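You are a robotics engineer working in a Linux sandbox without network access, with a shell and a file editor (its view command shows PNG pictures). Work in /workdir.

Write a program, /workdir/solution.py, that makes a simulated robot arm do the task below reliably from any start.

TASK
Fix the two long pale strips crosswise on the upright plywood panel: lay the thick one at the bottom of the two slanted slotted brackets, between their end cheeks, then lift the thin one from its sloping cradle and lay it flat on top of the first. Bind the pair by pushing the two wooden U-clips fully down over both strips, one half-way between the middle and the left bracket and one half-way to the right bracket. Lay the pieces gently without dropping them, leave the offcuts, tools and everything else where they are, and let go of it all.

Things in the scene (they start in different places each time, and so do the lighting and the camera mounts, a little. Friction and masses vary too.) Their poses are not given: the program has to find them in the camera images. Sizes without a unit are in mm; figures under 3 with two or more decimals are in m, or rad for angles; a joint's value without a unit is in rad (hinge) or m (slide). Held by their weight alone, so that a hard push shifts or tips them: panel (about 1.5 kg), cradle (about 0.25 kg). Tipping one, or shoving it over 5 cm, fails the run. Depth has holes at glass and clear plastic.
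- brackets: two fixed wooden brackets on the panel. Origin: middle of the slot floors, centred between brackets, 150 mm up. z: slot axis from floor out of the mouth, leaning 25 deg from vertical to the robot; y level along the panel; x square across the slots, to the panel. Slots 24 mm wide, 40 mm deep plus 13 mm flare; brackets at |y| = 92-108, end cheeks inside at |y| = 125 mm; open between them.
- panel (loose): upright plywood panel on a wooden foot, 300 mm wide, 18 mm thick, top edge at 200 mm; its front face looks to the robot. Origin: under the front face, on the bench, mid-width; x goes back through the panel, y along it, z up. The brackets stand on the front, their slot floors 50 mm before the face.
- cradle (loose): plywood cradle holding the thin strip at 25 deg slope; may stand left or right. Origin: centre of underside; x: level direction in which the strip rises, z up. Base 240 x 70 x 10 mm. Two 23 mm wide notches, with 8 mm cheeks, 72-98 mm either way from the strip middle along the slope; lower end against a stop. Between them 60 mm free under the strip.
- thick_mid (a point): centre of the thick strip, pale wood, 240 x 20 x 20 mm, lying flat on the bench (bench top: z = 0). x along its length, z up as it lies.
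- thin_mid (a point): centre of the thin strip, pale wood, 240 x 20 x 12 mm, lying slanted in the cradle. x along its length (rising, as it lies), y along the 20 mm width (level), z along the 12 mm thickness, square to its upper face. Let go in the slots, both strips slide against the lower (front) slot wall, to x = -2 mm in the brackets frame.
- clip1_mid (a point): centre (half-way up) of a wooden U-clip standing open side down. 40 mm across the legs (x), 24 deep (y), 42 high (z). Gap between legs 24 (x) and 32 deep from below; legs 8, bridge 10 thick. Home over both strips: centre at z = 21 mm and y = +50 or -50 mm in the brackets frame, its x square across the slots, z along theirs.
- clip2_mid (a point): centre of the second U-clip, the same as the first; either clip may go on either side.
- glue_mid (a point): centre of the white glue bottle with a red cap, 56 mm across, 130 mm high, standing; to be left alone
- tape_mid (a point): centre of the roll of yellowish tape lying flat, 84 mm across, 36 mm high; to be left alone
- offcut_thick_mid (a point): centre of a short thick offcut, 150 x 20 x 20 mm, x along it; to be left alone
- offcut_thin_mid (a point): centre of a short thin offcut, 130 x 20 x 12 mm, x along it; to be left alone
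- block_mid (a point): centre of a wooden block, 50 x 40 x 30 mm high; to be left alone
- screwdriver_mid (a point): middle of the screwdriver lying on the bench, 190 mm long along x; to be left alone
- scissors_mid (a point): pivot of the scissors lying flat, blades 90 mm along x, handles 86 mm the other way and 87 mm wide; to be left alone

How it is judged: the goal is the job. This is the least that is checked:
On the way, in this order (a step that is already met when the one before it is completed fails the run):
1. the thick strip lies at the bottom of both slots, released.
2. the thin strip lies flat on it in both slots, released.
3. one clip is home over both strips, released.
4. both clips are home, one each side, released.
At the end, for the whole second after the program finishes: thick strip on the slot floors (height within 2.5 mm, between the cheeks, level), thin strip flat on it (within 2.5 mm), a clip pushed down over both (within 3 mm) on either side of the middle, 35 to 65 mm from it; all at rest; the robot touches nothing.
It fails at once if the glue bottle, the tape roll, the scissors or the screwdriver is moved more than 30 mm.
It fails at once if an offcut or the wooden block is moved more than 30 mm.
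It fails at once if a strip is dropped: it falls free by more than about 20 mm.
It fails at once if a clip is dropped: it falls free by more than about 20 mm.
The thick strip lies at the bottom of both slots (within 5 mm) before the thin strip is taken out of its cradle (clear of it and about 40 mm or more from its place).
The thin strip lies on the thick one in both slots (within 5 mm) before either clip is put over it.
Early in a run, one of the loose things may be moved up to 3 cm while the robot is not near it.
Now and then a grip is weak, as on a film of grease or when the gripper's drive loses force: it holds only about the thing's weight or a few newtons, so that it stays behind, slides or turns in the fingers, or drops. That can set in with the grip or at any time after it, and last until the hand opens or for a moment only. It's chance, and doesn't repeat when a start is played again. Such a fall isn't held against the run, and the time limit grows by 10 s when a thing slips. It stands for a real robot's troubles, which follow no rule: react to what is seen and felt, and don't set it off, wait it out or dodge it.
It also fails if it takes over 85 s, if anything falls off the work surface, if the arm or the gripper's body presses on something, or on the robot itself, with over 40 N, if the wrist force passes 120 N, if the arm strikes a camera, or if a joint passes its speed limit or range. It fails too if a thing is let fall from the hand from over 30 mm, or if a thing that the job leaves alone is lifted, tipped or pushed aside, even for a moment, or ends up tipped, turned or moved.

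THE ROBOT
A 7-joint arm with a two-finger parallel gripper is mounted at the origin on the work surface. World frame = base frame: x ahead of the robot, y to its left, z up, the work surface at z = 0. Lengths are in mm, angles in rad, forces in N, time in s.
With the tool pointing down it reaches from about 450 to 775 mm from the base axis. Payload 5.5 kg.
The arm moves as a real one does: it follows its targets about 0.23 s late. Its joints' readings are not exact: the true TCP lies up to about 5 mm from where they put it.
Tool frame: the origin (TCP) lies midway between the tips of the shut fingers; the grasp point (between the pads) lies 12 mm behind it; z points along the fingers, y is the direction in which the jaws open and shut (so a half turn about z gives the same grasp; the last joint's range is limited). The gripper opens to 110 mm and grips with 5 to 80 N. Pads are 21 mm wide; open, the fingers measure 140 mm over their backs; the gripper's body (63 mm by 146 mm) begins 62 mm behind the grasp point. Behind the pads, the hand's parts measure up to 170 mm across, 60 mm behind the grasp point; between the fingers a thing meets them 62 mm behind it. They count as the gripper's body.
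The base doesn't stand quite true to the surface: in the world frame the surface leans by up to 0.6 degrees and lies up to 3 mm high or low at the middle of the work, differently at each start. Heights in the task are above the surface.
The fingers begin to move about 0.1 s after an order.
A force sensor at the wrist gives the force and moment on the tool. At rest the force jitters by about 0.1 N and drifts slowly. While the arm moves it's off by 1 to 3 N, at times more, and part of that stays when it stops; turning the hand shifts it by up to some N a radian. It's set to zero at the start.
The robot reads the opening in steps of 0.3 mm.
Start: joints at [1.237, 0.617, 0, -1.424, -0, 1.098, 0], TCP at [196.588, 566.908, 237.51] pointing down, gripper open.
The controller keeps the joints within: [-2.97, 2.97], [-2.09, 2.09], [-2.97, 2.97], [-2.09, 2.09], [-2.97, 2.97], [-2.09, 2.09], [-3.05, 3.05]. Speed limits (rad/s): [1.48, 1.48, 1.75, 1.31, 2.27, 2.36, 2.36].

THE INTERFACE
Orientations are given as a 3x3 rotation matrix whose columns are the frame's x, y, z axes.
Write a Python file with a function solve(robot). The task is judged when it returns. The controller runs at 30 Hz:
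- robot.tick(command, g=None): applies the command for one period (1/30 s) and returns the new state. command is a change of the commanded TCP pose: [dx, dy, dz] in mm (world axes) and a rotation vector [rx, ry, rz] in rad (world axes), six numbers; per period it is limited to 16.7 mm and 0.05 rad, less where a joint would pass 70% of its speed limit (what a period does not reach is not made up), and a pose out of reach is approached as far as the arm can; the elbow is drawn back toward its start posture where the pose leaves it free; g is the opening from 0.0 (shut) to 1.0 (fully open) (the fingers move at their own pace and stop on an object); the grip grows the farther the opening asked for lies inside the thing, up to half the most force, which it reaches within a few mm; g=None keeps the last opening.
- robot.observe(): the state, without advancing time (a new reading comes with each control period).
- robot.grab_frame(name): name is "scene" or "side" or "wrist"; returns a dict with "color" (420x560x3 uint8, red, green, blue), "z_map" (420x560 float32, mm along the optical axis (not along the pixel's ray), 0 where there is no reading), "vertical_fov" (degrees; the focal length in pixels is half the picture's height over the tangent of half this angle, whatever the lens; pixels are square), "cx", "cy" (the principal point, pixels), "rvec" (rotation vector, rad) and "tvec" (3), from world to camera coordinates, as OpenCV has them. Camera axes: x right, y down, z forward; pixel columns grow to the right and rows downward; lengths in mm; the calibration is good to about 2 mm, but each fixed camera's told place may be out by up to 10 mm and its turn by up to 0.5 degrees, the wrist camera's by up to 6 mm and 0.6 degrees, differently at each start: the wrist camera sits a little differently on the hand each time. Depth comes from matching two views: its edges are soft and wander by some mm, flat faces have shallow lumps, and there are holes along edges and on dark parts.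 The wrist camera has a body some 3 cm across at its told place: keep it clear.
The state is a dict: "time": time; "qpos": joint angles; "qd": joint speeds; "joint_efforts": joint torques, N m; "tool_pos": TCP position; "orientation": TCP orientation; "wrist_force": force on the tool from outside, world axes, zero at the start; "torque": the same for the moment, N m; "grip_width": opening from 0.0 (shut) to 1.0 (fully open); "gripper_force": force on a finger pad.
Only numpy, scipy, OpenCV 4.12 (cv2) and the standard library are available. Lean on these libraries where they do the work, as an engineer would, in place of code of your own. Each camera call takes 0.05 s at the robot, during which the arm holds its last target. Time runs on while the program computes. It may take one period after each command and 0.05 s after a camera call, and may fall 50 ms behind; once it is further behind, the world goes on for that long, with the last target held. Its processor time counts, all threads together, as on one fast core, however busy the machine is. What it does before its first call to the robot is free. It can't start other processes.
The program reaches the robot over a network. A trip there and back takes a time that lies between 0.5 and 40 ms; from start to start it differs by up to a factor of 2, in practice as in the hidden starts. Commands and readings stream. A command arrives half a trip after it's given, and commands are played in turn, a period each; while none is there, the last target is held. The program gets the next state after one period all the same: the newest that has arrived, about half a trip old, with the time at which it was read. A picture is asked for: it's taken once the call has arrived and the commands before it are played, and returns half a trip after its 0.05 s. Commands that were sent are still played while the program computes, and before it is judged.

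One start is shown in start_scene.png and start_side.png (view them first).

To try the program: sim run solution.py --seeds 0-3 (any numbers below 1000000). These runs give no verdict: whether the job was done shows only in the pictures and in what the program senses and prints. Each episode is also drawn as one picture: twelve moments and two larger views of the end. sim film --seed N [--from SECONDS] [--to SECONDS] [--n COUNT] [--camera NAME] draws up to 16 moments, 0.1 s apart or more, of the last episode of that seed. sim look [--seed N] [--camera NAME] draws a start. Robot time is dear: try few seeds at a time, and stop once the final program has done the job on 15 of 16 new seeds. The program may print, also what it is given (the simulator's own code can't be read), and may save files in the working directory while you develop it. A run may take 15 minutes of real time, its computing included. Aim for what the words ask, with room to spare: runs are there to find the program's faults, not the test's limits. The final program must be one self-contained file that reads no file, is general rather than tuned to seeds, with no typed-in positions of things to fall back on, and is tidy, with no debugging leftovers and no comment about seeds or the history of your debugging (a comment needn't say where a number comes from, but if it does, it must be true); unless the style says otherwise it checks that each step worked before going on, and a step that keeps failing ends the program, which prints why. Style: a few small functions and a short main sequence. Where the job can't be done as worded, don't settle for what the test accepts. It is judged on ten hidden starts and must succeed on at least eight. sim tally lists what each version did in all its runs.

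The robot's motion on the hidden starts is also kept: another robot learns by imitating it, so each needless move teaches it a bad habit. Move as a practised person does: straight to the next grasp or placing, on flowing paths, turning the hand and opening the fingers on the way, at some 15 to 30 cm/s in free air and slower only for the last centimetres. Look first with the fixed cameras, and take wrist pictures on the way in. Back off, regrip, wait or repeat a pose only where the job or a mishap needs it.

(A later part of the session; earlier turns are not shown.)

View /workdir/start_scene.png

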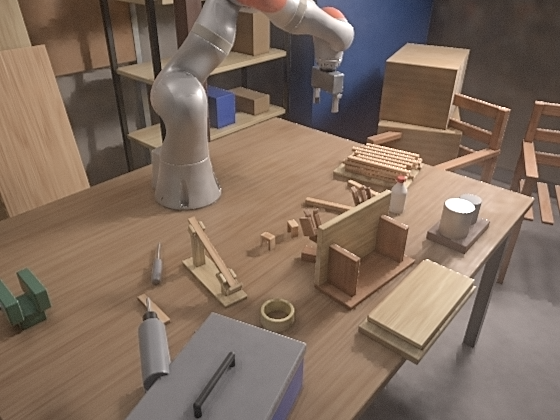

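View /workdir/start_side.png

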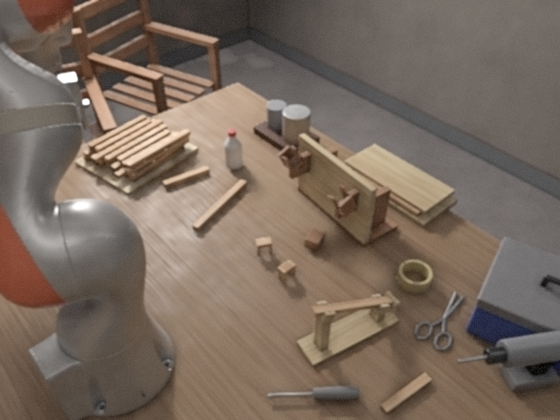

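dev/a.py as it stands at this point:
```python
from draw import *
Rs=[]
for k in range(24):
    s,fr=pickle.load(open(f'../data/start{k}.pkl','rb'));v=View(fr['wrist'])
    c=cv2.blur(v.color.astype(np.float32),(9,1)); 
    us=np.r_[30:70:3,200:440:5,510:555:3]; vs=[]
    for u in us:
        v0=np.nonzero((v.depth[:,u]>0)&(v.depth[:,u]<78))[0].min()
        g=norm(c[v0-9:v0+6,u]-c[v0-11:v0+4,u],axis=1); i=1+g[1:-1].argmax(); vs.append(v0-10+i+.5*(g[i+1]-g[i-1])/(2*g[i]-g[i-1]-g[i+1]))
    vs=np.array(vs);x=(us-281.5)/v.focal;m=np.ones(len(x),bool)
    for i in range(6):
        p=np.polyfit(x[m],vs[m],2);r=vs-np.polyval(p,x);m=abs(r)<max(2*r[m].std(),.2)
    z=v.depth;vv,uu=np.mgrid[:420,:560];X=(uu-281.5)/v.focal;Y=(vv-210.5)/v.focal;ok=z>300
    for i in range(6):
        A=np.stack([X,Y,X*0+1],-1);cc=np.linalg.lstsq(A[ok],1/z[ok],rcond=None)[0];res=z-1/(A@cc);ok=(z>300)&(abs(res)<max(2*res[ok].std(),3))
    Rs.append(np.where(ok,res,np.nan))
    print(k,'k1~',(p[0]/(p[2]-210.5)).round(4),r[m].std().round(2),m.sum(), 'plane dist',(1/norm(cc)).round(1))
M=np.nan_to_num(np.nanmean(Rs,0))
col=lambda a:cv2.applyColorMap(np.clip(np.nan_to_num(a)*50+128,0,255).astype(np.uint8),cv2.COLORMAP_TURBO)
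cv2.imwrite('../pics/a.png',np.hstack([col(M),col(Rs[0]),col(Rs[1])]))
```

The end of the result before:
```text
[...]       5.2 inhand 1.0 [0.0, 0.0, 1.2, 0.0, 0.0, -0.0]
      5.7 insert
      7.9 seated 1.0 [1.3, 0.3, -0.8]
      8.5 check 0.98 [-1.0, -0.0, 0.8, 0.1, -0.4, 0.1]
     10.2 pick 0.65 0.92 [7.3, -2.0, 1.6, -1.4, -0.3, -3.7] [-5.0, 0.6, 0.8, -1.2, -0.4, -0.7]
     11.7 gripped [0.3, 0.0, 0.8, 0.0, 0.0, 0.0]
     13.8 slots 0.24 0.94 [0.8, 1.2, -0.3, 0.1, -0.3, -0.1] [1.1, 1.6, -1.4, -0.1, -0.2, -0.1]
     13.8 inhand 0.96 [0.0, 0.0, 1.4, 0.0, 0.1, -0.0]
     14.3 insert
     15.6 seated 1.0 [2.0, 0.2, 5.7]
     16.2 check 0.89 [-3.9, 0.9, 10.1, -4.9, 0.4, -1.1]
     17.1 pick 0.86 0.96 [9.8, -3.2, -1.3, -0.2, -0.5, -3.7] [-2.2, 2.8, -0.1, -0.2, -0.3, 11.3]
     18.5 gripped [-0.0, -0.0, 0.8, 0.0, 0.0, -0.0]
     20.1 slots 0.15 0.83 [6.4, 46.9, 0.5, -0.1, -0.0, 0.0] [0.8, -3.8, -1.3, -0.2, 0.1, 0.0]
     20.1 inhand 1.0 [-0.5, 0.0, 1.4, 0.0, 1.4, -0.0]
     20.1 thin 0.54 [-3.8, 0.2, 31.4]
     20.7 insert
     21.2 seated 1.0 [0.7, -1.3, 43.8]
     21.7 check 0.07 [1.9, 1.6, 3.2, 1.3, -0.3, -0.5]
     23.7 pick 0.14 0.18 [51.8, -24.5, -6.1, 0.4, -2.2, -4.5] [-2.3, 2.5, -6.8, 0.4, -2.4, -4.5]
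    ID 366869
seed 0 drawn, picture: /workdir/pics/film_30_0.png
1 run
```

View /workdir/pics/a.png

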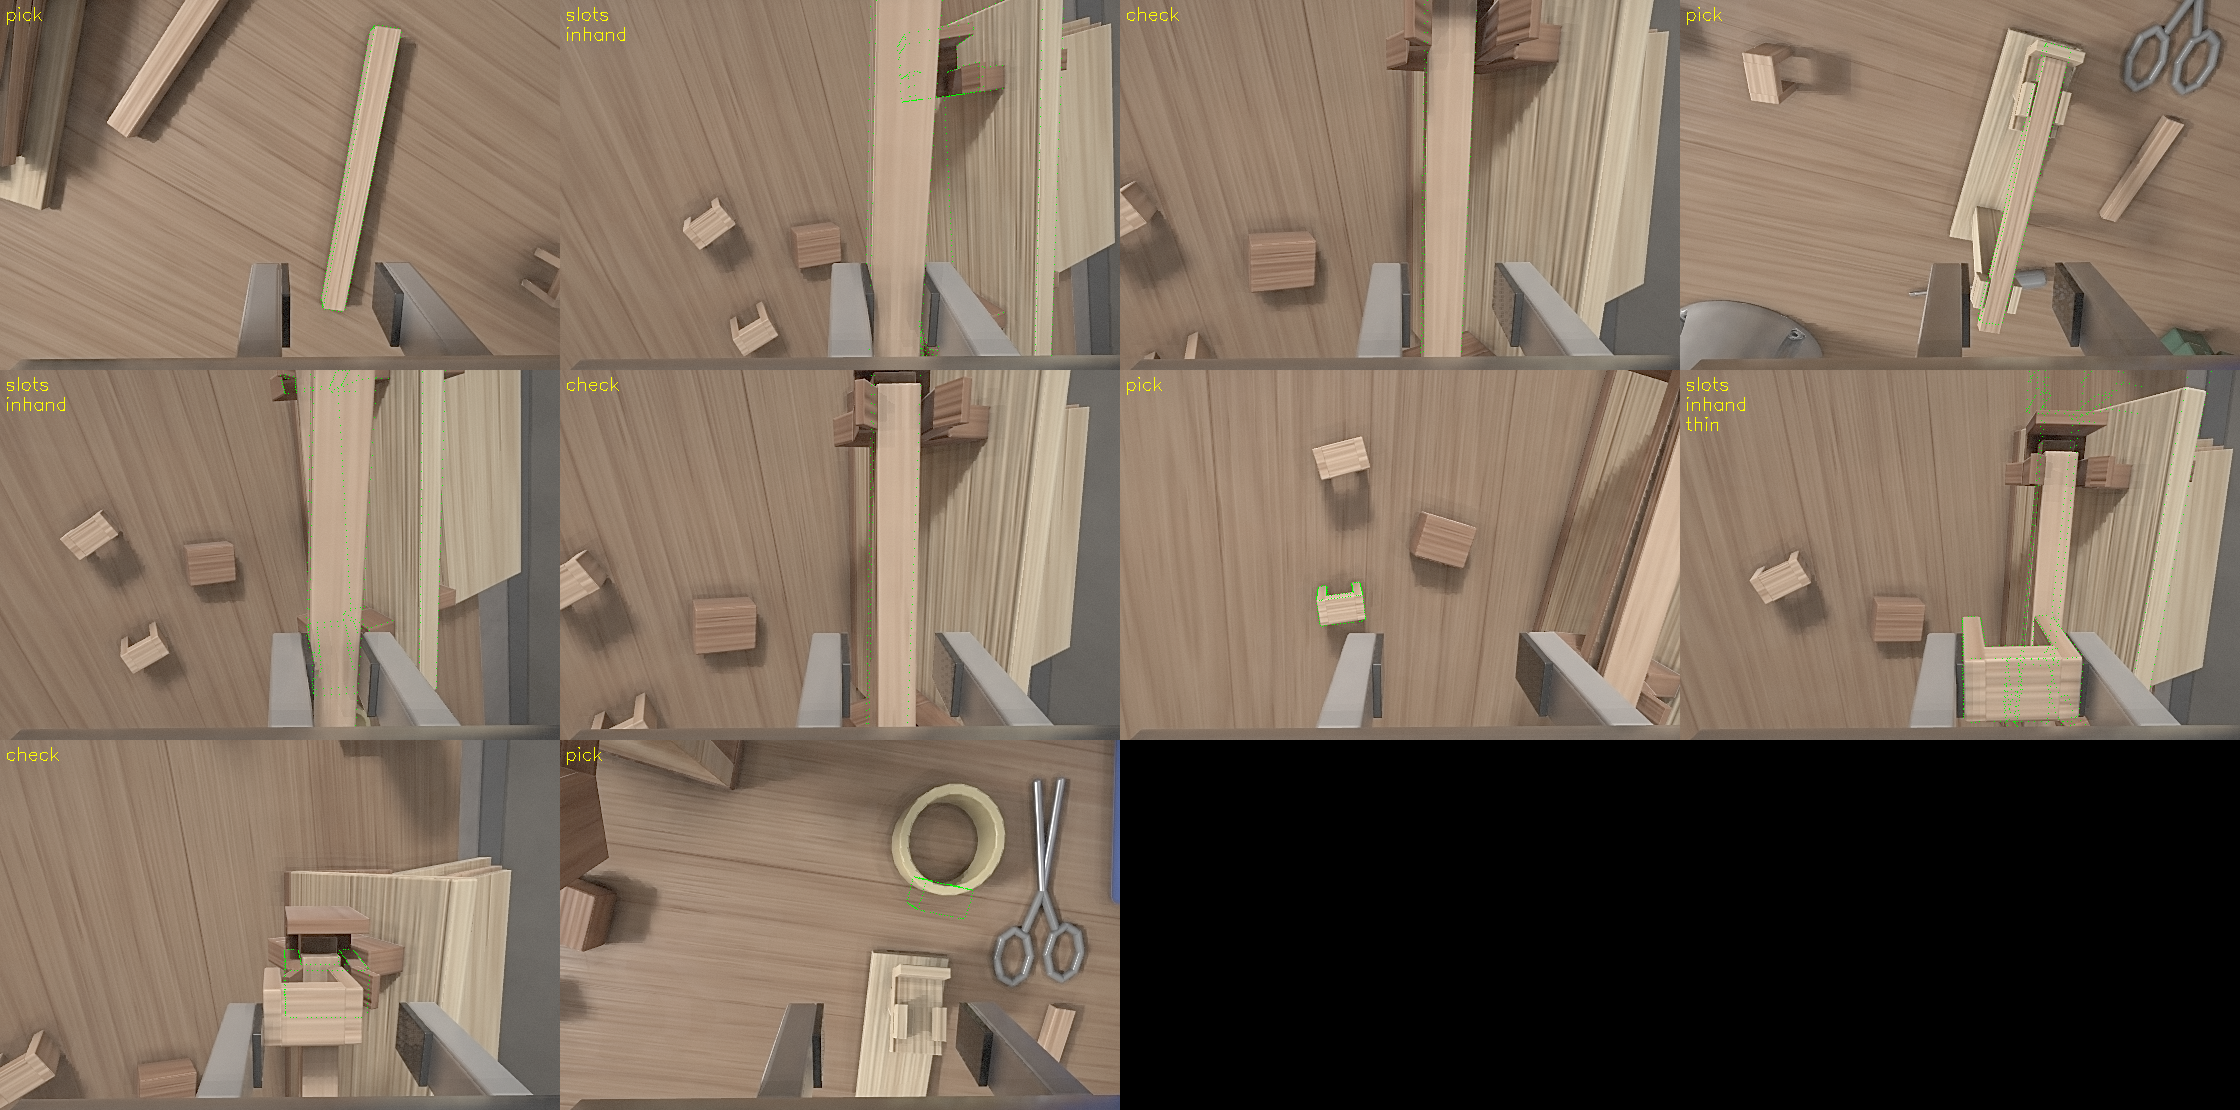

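```bash
cd /workdir/dev; cat > forces.py <<'E'
import sys,pickle,numpy as np
L,P=pickle.load(open(f'/workdir/data/run{sys.argv[1]}.pkl','rb'));t0,t1=map(float,sys.argv[2:4]);st=int(sys.argv[4]) if len(sys.argv)>4 else 1
np.set_printoptions(suppress=True,linewidth=200)
seat=np.eye(4);cmd=None;i=0
for l in L:
    if l[0]=='obs' and cmd is None: cmd=l[1]['tool_pos'].copy()
    if l[0]=='seat': seat=l[2]
    if l[0]=='tick':
        s=l[1];cmd=cmd+l[2][:3];R=seat[:3,:3];i+=1
        if t0<s['time']<t1 and i%st==0: print(f"{s['time']:.2f}",((cmd-seat[:3,3])@R).round(1),((s['tool_pos']-seat[:3,3])@R).round(1),(s['wrist_force']@R).round(1),(s['torque']@R).round(2),round(s['grip_width']*110,1),round(s['gripper_force'],1))
E
python3 forces.py 0 5.7 8.2 2; echo; python3 forces.py 0 14.3 15.9;echo; python3 forces.py 0 20.7 21.5; python3 forces.py 0 3.1 4
cat > a.py <<'E'
import pickle,numpy as np,cv2
L,P=pickle.load(open(f'/workdir/data/run0.pkl','rb'))
t,c,T,f,ce,its=[p for p in P if p[0]=='pick'][1]
im=cv2.resize(c[...,::-1],None,fx=6,fy=6,interpolation=cv2.INTER_CUBIC)
p=(its[0]-T[:3,3])@T[:3,:3]
for u in p[:,:2]/p[:,2:]*f+ce: cv2.circle(im,tuple(((u+.5)*6).astype(int)),2,(0,255,0),-1)
cv2.imwrite('../pics/a.png',np.hstack([im[120:900,1900:2500],im[1300:2080,1600:2200]]))
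E
python3 a.py
```

View /workdir/pics/a.png

```text
5.74 [612.7  46.1 221.5] [584.8  42.6 253.5] [-0.4 -0.4  0.3] [0.06 0.71 0.01] 19.8 39.8
5.81 [  0.4   0.6 -66.9] [   7.3   10.2 -103. ] [-0.1  0.2  0.6] [-0.7   0.02 -0.01] 19.8 39.8
5.88 [ -0.1   0.  -63.9] [  5.2   7.1 -92. ] [ 0.2 -0.1  1.2] [-0.69  0.02 -0.02] 19.8 39.8
5.94 [ -0.1   0.  -62.5] [  3.3   4.5 -82.1] [-0.4 -0.3  2. ] [-0.67  0.01 -0.  ] 19.8 39.8
6.01 [ -0.1   0.  -60.6] [  1.9   2.7 -74.5] [-1.   0.1  2.1] [-0.68 -0.03 -0.01] 19.8 39.8
6.08 [ -0.    0.  -58.2] [  1.    1.5 -69.2] [-0.8  0.4  1.5] [-0.69 -0.01 -0.01] 19.8 39.8
6.14 [ -0.    0.  -55.4] [  0.5   0.8 -65.6] [-0.3  0.6  1. ] [-0.7  -0.01  0.  ] 19.8 39.8
6.21 [ -0.    0.  -52.1] [  0.2   0.5 -62.7] [0.1 0.5 0.7] [-0.69 -0.01 -0.02] 19.8 39.8
6.28 [ -0.    0.  -48.6] [  0.1   0.2 -59.9] [-0.1  0.8  0.6] [-0.7   0.   -0.01] 19.8 39.8
6.34 [ -0.    0.  -44.8] [  0.    0.1 -57. ] [-0.1  0.6  0.4] [-0.7  -0.   -0.02] 19.8 39.8
6.41 [ -0.    0.  -40.8] [ -0.    0.1 -53.9] [-0.   0.6  0.5] [-0.7   0.01 -0.  ] 19.8 39.8
6.47 [ -0.    0.  -36.6] [ -0.    0.  -50.6] [-0.2  0.8  0.3] [-0.7  0.  -0. ] 19.8 39.8
6.54 [ -0.    0.  -32.4] [ -0.   0. -47.] [0.2 0.8 0.4] [-0.71  0.01 -0.01] 19.8 39.8
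6.61 [ -0.    0.  -28.3] [ -0.1   0.  -43.1] [-0.1  0.8  0.7] [-0.7   0.   -0.01] 19.8 39.8
6.67 [ -0.    0.  -24.2] [ -0.    0.  -39.1] [-0.2  0.6  0.4] [-0.71 -0.01 -0.01] 19.8 39.8
6.74 [ -0.    0.  -20.3] [ -0.    0.  -35.1] [-0.1  0.7  0.5] [-0.72  0.02 -0.01] 19.8 39.8
6.81 [ -0.    0.  -16.7] [  0.   0. -31.] [0.2 0.7 0.9] [-0.71  0.   -0.01] 19.8 39.8
6.88 [ -0.    0.  -13.4] [ -0.   0. -27.] [-0.2  0.4  0.5] [-0.71  0.   -0.01] 19.8 39.8
6.94 [ -0.    0.  -10.5] [ -0.    0.  -23.1] [-0.2  0.6  0.6] [-0.71  0.02  0.  ] 19.8 39.8
7.01 [-0.  0. -8.] [ -0.    0.  -19.4] [0.1 0.7 0.8] [-0.71  0.02  0.  ] 19.8 39.8
7.08 [-0.   0.  -5.9] [ -0.    0.1 -15.9] [-0.2  0.5  0.7] [-0.7  -0.01 -0.  ] 19.8 39.8
7.14 [-0.   0.  -4.4] [ -0.    0.1 -12.8] [-0.4  0.5  0.4] [-0.72 -0.   -0.01] 19.8 39.8
7.21 [-0.   0.  -3.2] [ -0.    0.1 -10.1] [-0.3  0.7  1. ] [-0.71  0.   -0.  ] 19.8 39.8
7.28 [-0.   0.  -2.3] [-0.   0.1 -7.8] [-0.1  0.6  1.2] [-0.71  0.   -0.01] 19.8 39.8
7.34 [-0.   0.  -1.7] [ 0.   0.1 -5.9] [0.2 0.4 1.2] [-0.71  0.01 -0.01] 19.8 39.8
7.41 [-0.   0.  -0.9] [ 0.   0.1 -4.4] [-0.1  0.7  0.8] [-0.71  0.01 -0.  ] 19.8 39.8
7.47 [-0.   0.  -0.1] [ 0.   0.1 -3.3] [-0.1  0.5  1. ] [-0.71  0.01 -0.01] 19.8 39.8
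7.54 [ 0.  -0.   0.7] [ 0.   0.1 -2.4] [-0.5  0.4  0.9] [-0.7  -0.   -0.01] 19.8 39.8
7.61 [ 0.  -0.   1.5] [ 0.   0.1 -1.5] [-0.3  0.5  1. ] [-0.69 -0.01 -0.01] 19.8 39.8
7.67 [ 0.  -0.   2.2] [ 0.   0.1 -0.6] [-0.2  0.6  0.6] [-0.71 -0.   -0.02] 19.8 39.8
7.74 [ 0.  -0.   2.1] [-0.1 -0.3 -0.1] [  0.6  -1.6 -20.2] [-0.11  0.17  0.01] 19.8 39.9
7.81 [-0.  -0.   0.4] [-0.2 -0.9  0.4] [  1.1  -2.  -30.1] [0.27 0.23 0.01] 19.8 39.9
7.88 [-0.  -0.  -0.3] [-0.2 -1.3  0.8] [  1.1  -4.8 -32.6] [0.59 0.29 0.01] 19.8 40.0
7.94 [-0.  -0.  -0.3] [-0.3 -1.2  0.7] [ -0.5  -3.6 -15.1] [ 0.14 -0.04  0.02] 19.8 39.9
8.01 [-0.  -0.  -0.3] [-0.2 -0.6  0.5] [-0.3 -0.5 -0.8] [-0.62 -0.   -0.01] 20.3 0.0
8.07 [-0.  -0.  -0.9] [-0.  -0.1  0.3] [-0.4  0.2  0. ] [-0.64 -0.   -0.01] 31.1 0.0
8.14 [-0.  -0.  -5.6] [-0. -0.  0.] [-0.2  0.1 -0.1] [-0.63 -0.01 -0.01] 34.9 0.0

14.31 [ -0.9  -1.7 -73.3] [   0.1   -1.6 -117.9] [-0.5  0.5 -0.8] [-0.69  0.   -0.01] 19.5 40.0
14.34 [ -1.   -1.7 -68.8] [  -0.1   -1.7 -112. ] [-0.2  0.3 -0.2] [-0.68  0.01 -0.01] 19.5 40.0
14.38 [ -0.   -0.  -48.8] [  0.6  -0.6 -89.4] [0.5 0.1 0.1] [-0.69 -0.   -0.01] 19.5 40.0
14.41 [ -0.1  -0.  -46. ] [  0.5  -0.5 -83.2] [ 0.1 -0.2  0.9] [-0.68  0.   -0.  ] 19.5 40.0
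14.44 [ -0.1  -0.  -44.2] [  0.4  -0.5 -77.2] [-0.4  0.7  1.8] [-0.69  0.   -0.  ] 19.5 40.0
14.47 [ -0.1   0.  -43.4] [  0.3  -0.4 -71.4] [-0.2  0.3  1.2] [-0.68  0.   -0.01] 19.5 40.0
14.51 [ -0.1   0.  -42.4] [  0.2  -0.3 -66. ] [-0.2  0.1  0.9] [-0.68  0.    0.  ] 19.5 40.0
14.54 [ -0.1   0.  -41.4] [  0.1  -0.2 -61.3] [0.  0.6 1.8] [-0.7   0.01 -0.  ] 19.5 40.0
14.57 [ -0.1   0.  -40.1] [  0.1  -0.1 -57.1] [0.1 0.3 1.8] [-0.69 -0.    0.  ] 19.5 40.0
14.61 [ -0.1   0.  -38.7] [  0.   -0.1 -53.6] [0.1 0.2 1.6] [-0.69  0.01 -0.  ] 19.5 40.0
14.64 [ -0.1   0.  -37.1] [  0.    0.  -50.7] [0.1 0.6 1.7] [-0.71  0.   -0.01] 19.5 40.0
14.68 [ -0.1   0.  -35.4] [  0.    0.  -48.4] [-0.3  0.5  1.3] [-0.7  -0.01 -0.  ] 19.5 40.0
14.71 [ -0.1   0.  -33.6] [ -0.   -0.  -46.3] [-0.1  0.6  0.8] [-0.7   0.02 -0.01] 19.5 40.0
14.74 [ -0.    0.  -31.7] [ -0.1   0.  -44.4] [0.1 0.6 0.8] [-0.69  0.01  0.  ] 19.5 40.0
14.78 [ -0.    0.  -29.7] [ -0.1   0.  -42.7] [-0.1  0.1  0.3] [-0.68 -0.   -0.  ] 19.5 40.0
14.81 [ -0.    0.  -27.6] [ -0.1   0.  -40.9] [-0.3  0.1  0. ] [-0.67  0.01 -0.01] 19.5 40.0
14.84 [ -0.    0.  -25.6] [ -0.1   0.  -39.2] [-0.1  0.8  0.4] [-0.7   0.01  0.02] 19.5 40.0
14.88 [ -0.    0.  -23.5] [ -0.1   0.  -37.5] [0.3 0.4 0.6] [-0.7   0.01 -0.  ] 19.5 40.0
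14.91 [ -0.    0.  -21.4] [ -0.1  -0.  -35.7] [0.3 0.8 0.4] [-0.7   0.01 -0.  ] 19.5 40.0
14.94 [ -0.    0.  -19.3] [ -0.1   0.  -33.8] [0.1 0.6 0.3] [-0.7   0.01  0.  ] 19.5 40.0
14.97 [ -0.    0.  -17.3] [ -0.1  -0.  -32. ] [-0.3  0.7  0.2] [-0.71  0.   -0.  ] 19.5 40.0
15.01 [ -0.    0.  -15.4] [ -0.1  -0.  -30. ] [0.1 0.7 0.2] [-0.7  -0.   -0.01] 19.5 40.0
15.04 [ -0.    0.  -13.5] [ -0.1   0.  -28. ] [0.1 0.8 0.2] [-0.7   0.02 -0.01] 19.5 40.0
15.07 [ -0.    0.  -11.7] [ -0.1  -0.  -26. ] [-0.1  0.5 -0. ] [-0.7   0.02 -0.01] 19.5 40.0
15.11 [ -0.    0.  -10.1] [ -0.  -0. -24.] [-0.3  0.6  0. ] [-0.69  0.01 -0.01] 19.5 40.0
15.14 [-0.   0.  -8.6] [ -0.   0. -22.] [-0.1  1.   0.1] [-0.71  0.02 -0.  ] 19.5 40.0
15.18 [-0.   0.  -7.3] [ -0.   0. -20.] [-0.5  0.5 -1.8] [-0.71  0.22 -0.01] 19.5 40.0
15.21 [-0.   0.  -6.1] [ -0.   -0.  -18.1] [-0.6  0.1 -3.4] [-0.64  0.32 -0.04] 19.5 40.0
15.24 [-0.  0. -5.] [ -0.1  -0.1 -16.3] [-1.1  0.1 -2.7] [-0.66  0.29 -0.03] 19.5 40.0
15.28 [-0.   0.  -4.1] [ -0.1  -0.1 -14.5] [-0.9  0.2 -2.7] [-0.67  0.29 -0.03] 19.5 40.0
15.31 [-0.   0.  -3.4] [ -0.1  -0.1 -12.8] [-0.8  0.5 -2.8] [-0.68  0.28 -0.04] 19.5 40.0
15.34 [-0.   0.  -2.8] [ -0.1  -0.  -11.3] [-0.9  0.6 -2.6] [-0.66  0.25 -0.03] 19.5 40.0
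15.38 [-0.   0.  -2.3] [-0.1 -0.1 -9.8] [  2.6   2.5 -39.5] [-0.66  0.79 -0.02] 19.5 40.1
15.41 [-0.  -0.  -2.9] [-0.2 -0.8 -8.9] [  1.1  -5.1 -33.2] [ 0.34  0.57 -0.05] 19.5 40.0
15.44 [-0.  -0.  -4.5] [-0.3 -1.2 -7.9] [  0.6  -5.2 -32.7] [ 0.44  0.49 -0.06] 19.5 40.0
15.47 [-0.1 -0.  -6.6] [-0.3 -1.3 -6.9] [  3.8  -3.3 -43.5] [ 0.44  1.19 -0.13] 19.5 40.0
15.51 [-0.1 -0.  -8.5] [-0.3 -1.6 -6.2] [  4.7  -7.2 -44.8] [ 0.51  1.17 -0.27] 19.5 40.1
15.54 [-0.1 -0.1 -9.6] [-0.2 -1.8 -5.8] [  6.9  -6.  -63.2] [ 0.73  1.49 -0.31] 19.5 40.1
15.57 [-0.1 -0.1 -9.8] [-0.2 -2.  -5.7] [  6.   -5.9 -55.4] [ 0.62  1.3  -0.37] 19.5 40.1
15.61 [-0.1 -0.1 -9.8] [-0.2 -1.9 -6. ] [  3.6  -6.4 -31.9] [ 0.67  0.89 -0.35] 19.5 40.1
15.64 [-0.1 -0.1 -9.8] [-0.1 -1.5 -6.3] [ 1.2 -3.7 -9.4] [ 0.07  0.4  -0.35] 19.5 40.1
15.68 [-0.1 -0.1 -9.8] [-0.1 -0.8 -6.7] [-0.1 -1.4  0. ] [-0.35  0.13 -0.19] 19.5 40.0
15.71 [-0.1 -0.1 -9.8] [-0.1 -0.4 -7.3] [-0.3  0.1 -0.2] [-0.71  0.01 -0.01] 20.0 0.1
15.74 [-0.1 -0.1 -9.8] [-0.1 -0.2 -7.8] [-0.3  0.  -0.1] [-0.67  0.01  0.  ] 26.3 0.0
15.78 [ -0.1  -0.1 -10.4] [-0.1 -0.1 -8.3] [-0.3  0.3 -0.1] [-0.67  0.01 -0.02] 31.1 0.0
15.81 [ -0.1  -0.1 -12.2] [-0.1 -0.3 -8.7] [-0.4 -1.8  0.6] [-0.34 -0.01 -0.02] 33.6 0.7
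15.84 [ -0.1  -0.  -15.1] [-0.1 -0.2 -9. ] [-0.3  0.4  0.1] [-0.68  0.01 -0.01] 34.9 0.0
15.88 [ -0.1  -0.  -19.1] [-0.1 -0.1 -9.3] [-0.2  0.4  0.1] [-0.65 -0.   -0.01] 35.5 0.0

20.71 [  1.3  -0.  -48.2] [ 21.9  -0.3 -87.1] [-0.1  0.4  0.9] [-0.66  0.01  0.02] 39.8 39.8
20.74 [ -0.1  -0.  -45.4] [ 18.7  -0.4 -81.2] [0.  1.3 0.8] [-0.67  0.01  0.  ] 39.8 39.8
20.77 [ -0.8  -0.  -43.4] [ 15.6  -0.4 -75.4] [0.  0.7 0.5] [-0.66  0.01  0.01] 39.8 39.8
20.81 [ -1.    0.  -42.3] [ 12.7  -0.3 -69.9] [-0.1  0.8  0.6] [-0.66  0.    0.01] 39.8 39.8
20.84 [ -1.    0.  -41.4] [ 10.   -0.3 -64.8] [-0.6  0.3  1.1] [-0.66  0.   -0.  ] 39.8 39.8
20.88 [ -1.    0.  -40.3] [  7.6  -0.2 -60.2] [-0.6  0.1  1.6] [-0.67 -0.03  0.  ] 39.8 39.8
20.91 [ -0.9   0.  -39. ] [  5.5  -0.1 -56.1] [-0.7  0.6  2.1] [-0.67 -0.03  0.01] 39.8 39.8
20.94 [ -0.9   0.  -37.5] [  3.9  -0.2 -52.9] [ 10.4  -1.2 -53.8] [-1.3   2.   -0.19] 39.8 40.2
20.98 [ -0.7  -0.  -38.1] [  2.6  -0.8 -50.6] [  4.7  -0.8 -60. ] [-1.93  0.91 -0.09] 40.6 40.1
21.01 [ -0.2  -0.  -39.7] [  1.6  -1.  -48.5] [  6.3   0.9 -65.4] [-2.17  1.26 -0.14] 40.9 40.3
21.04 [  0.6  -0.  -42.1] [  0.8  -1.1 -46.5] [  5.6   3.1 -55.6] [-2.03  1.17 -0.11] 41.2 39.9
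21.07 [  1.5  -0.1 -45. ] [  0.2  -1.1 -44.8] [  5.4   1.9 -52.7] [-1.91  1.19 -0.13] 41.4 39.8
21.11 [  2.4  -0.1 -47.9] [ -0.1  -1.  -43.4] [  4.8   3.  -54.1] [-2.05  1.11 -0.13] 41.4 39.7
21.14 [  3.2  -0.1 -50.4] [ -0.3  -0.9 -42.7] [  4.5   7.4 -78.3] [-3.43  0.77 -0.07] 41.4 41.1
21.18 [  3.7  -0.2 -52.2] [ -0.4  -0.9 -42.8] [  0.8   5.9 -61.6] [-2.95  0.05 -0.02] 41.4 40.5
21.21 [  3.9  -0.2 -52.9] [ -0.3  -0.8 -43.2] [ -0.4   0.3 -28.2] [-1.23 -0.14 -0.  ] 41.2 39.0
21.24 [  3.9  -0.2 -52.9] [  0.3  -0.7 -43.9] [-0.4 -0.6  1.1] [-0.62  0.01 -0.  ] 41.2 38.1
21.27 [  3.9  -0.2 -52.9] [  1.   -0.3 -44.9] [-0.2  0.7  1. ] [-0.71  0.05 -0.  ] 41.2 38.1
21.31 [  3.9  -0.2 -52.9] [  1.7  -0.1 -46.3] [-0.1  1.1  0.4] [-0.7   0.05 -0.01] 41.2 38.1
21.34 [  3.9  -0.2 -52.9] [  2.3  -0.1 -47.7] [ 0.   0.3 -0.4] [-0.67  0.05  0.  ] 41.2 38.1
21.38 [  3.9  -0.2 -52.9] [  2.7  -0.2 -49. ] [ 0.   0.5 -0.8] [-0.68  0.06 -0.01] 41.7 0.0
21.41 [  3.9  -0.2 -52.9] [  3.   -0.2 -50. ] [-0.5  0.1 -0.7] [-0.64  0.03 -0.01] 47.7 0.0
21.44 [  3.8  -0.2 -53.5] [  3.2  -0.2 -50.8] [-0.3  0.6 -0.4] [-0.68  0.04 -0.  ] 51.7 0.0
21.48 [  3.6  -0.2 -55.2] [  3.4  -0.2 -51.3] [-0.3  0.3 -0.3] [-0.65  0.03 -0.01] 53.9 0.0
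3.12 [462.2 273.    7.2] [462.1 273.4  23. ] [ 0.7 -0.4 -1.4] [ 0.01 -0.01  0.01] 36.0 0.0
3.16 [462.2 273.    7.2] [462.1 273.3  19.5] [ 0.5 -0.5 -1.6] [ 0.03 -0.    0.  ] 36.0 0.0
3.19 [462.2 273.    7.2] [462.2 273.3  16.6] [ 0.7 -0.7 -1. ] [ 0.04 -0.02  0.01] 36.0 0.0
3.23 [462.2 273.    7.2] [462.1 273.1  14.2] [ 0.6 -0.8 -1. ] [ 0.02  0.   -0.  ] 36.0 0.0
3.26 [462.2 273.    7.2] [462.1 273.1  12.3] [ 0.8 -0.3 -0.9] [ 0.02 -0.01  0.  ] 36.0 0.0
3.29 [462.2 273.    7.2] [462.1 273.   10.9] [ 0.5 -0.4 -0.9] [0.02 0.   0.  ] 36.0 0.0
3.33 [462.2 273.    7.2] [462.1 273.    9.9] [ 0.7 -0.6 -0.8] [ 0.03 -0.    0.01] 36.0 0.0
3.36 [462.2 273.    7.2] [462.2 273.    9.2] [ 0.4 -0.6 -0.6] [ 0.02 -0.    0.  ] 35.5 0.0
3.39 [462.2 273.    7.2] [462.2 273.    8.6] [ 0.4 -0.5 -0.3] [ 0.04 -0.    0.  ] 29.2 0.0
3.42 [462.2 273.    7.2] [462.2 273.    8.2] [-0.1  0.7 -0.3] [0.14 0.03 0.  ] 20.8 0.1
3.46 [462.2 273.    7.2] [462.2 273.    8.1] [-3.9 -3.1 23.3] [-0.43  0.86 -0.01] 19.8 40.0
3.49 [462.2 273.    7.8] [462.3 273.    8.1] [-4.8 -3.2 26.1] [-0.45  1.03 -0.  ] 19.8 40.1
3.52 [462.2 273.1   9.6] [462.3 273.1   8. ] [-5.  -3.5 29.1] [-0.5   1.13 -0.01] 19.8 40.1
3.56 [462.2 273.1  12.4] [462.4 273.1   8. ] [-5.6 -3.7 31.4] [-0.55  1.22 -0.01] 19.8 40.1
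3.59 [462.1 273.2  16. ] [462.4 273.1   8. ] [-5.4 -3.3 29.9] [-0.5   1.18 -0.01] 19.8 40.1
3.62 [462.1 273.4  20.3] [462.4 273.1   8.1] [-3.2 -1.8 17.5] [-0.19  0.74  0.  ] 19.8 40.0
3.66 [462.  273.5  25.5] [462.3 273.1   8.3] [ 0.4 -0.3 -2.4] [ 0.05 -0.    0.  ] 19.8 39.8
3.69 [462.  273.6  31.9] [462.2 273.1   9. ] [ 0.2 -0.5 -2.6] [ 0.03  0.02 -0.  ] 19.8 39.8
3.73 [461.9 273.7  39.2] [462.1 273.   10.3] [ 0.1 -0.5 -2.5] [ 0.03  0.01 -0.  ] 19.8 39.8
3.76 [461.9 273.8  46.9] [462.  273.1  12.4] [ 0.7 -0.4 -2.5] [0.04 0.01 0.01] 19.8 39.8
3.79 [461.9 273.9  54.7] [462.  273.1  15.2] [ 0.6 -0.7 -2.6] [0.03 0.   0.01] 19.8 39.8
3.83 [461.9 274.   62.4] [462.  273.2  18.7] [ 1.1 -0.6 -2.7] [0.02 0.   0.01] 19.8 39.8
3.86 [461.8 274.   69.8] [461.9 273.4  23.1] [ 0.6 -0.3 -2.8] [ 0.04  0.02 -0.  ] 19.8 39.8
3.89 [461.8 274.   77.6] [461.9 273.5  28.3] [ 0.8 -0.3 -2.8] [0.04 0.01 0.01] 19.8 39.8
3.92 [461.8 274.   85.9] [462.  273.7  34.1] [ 0.2 -0.1 -2.4] [0.04 0.01 0.  ] 19.8 39.8
3.96 [461.8 274.   94.8] [462.  273.8  40.4] [ 0.4  0.1 -1.9] [ 0.04 -0.01  0.02] 19.8 39.8
3.99 [462.  273.6 104.2] [462.1 273.9  47.1] [ 0.4  0.3 -1.1] [ 0.04  0.   -0.  ] 19.8 39.8
```

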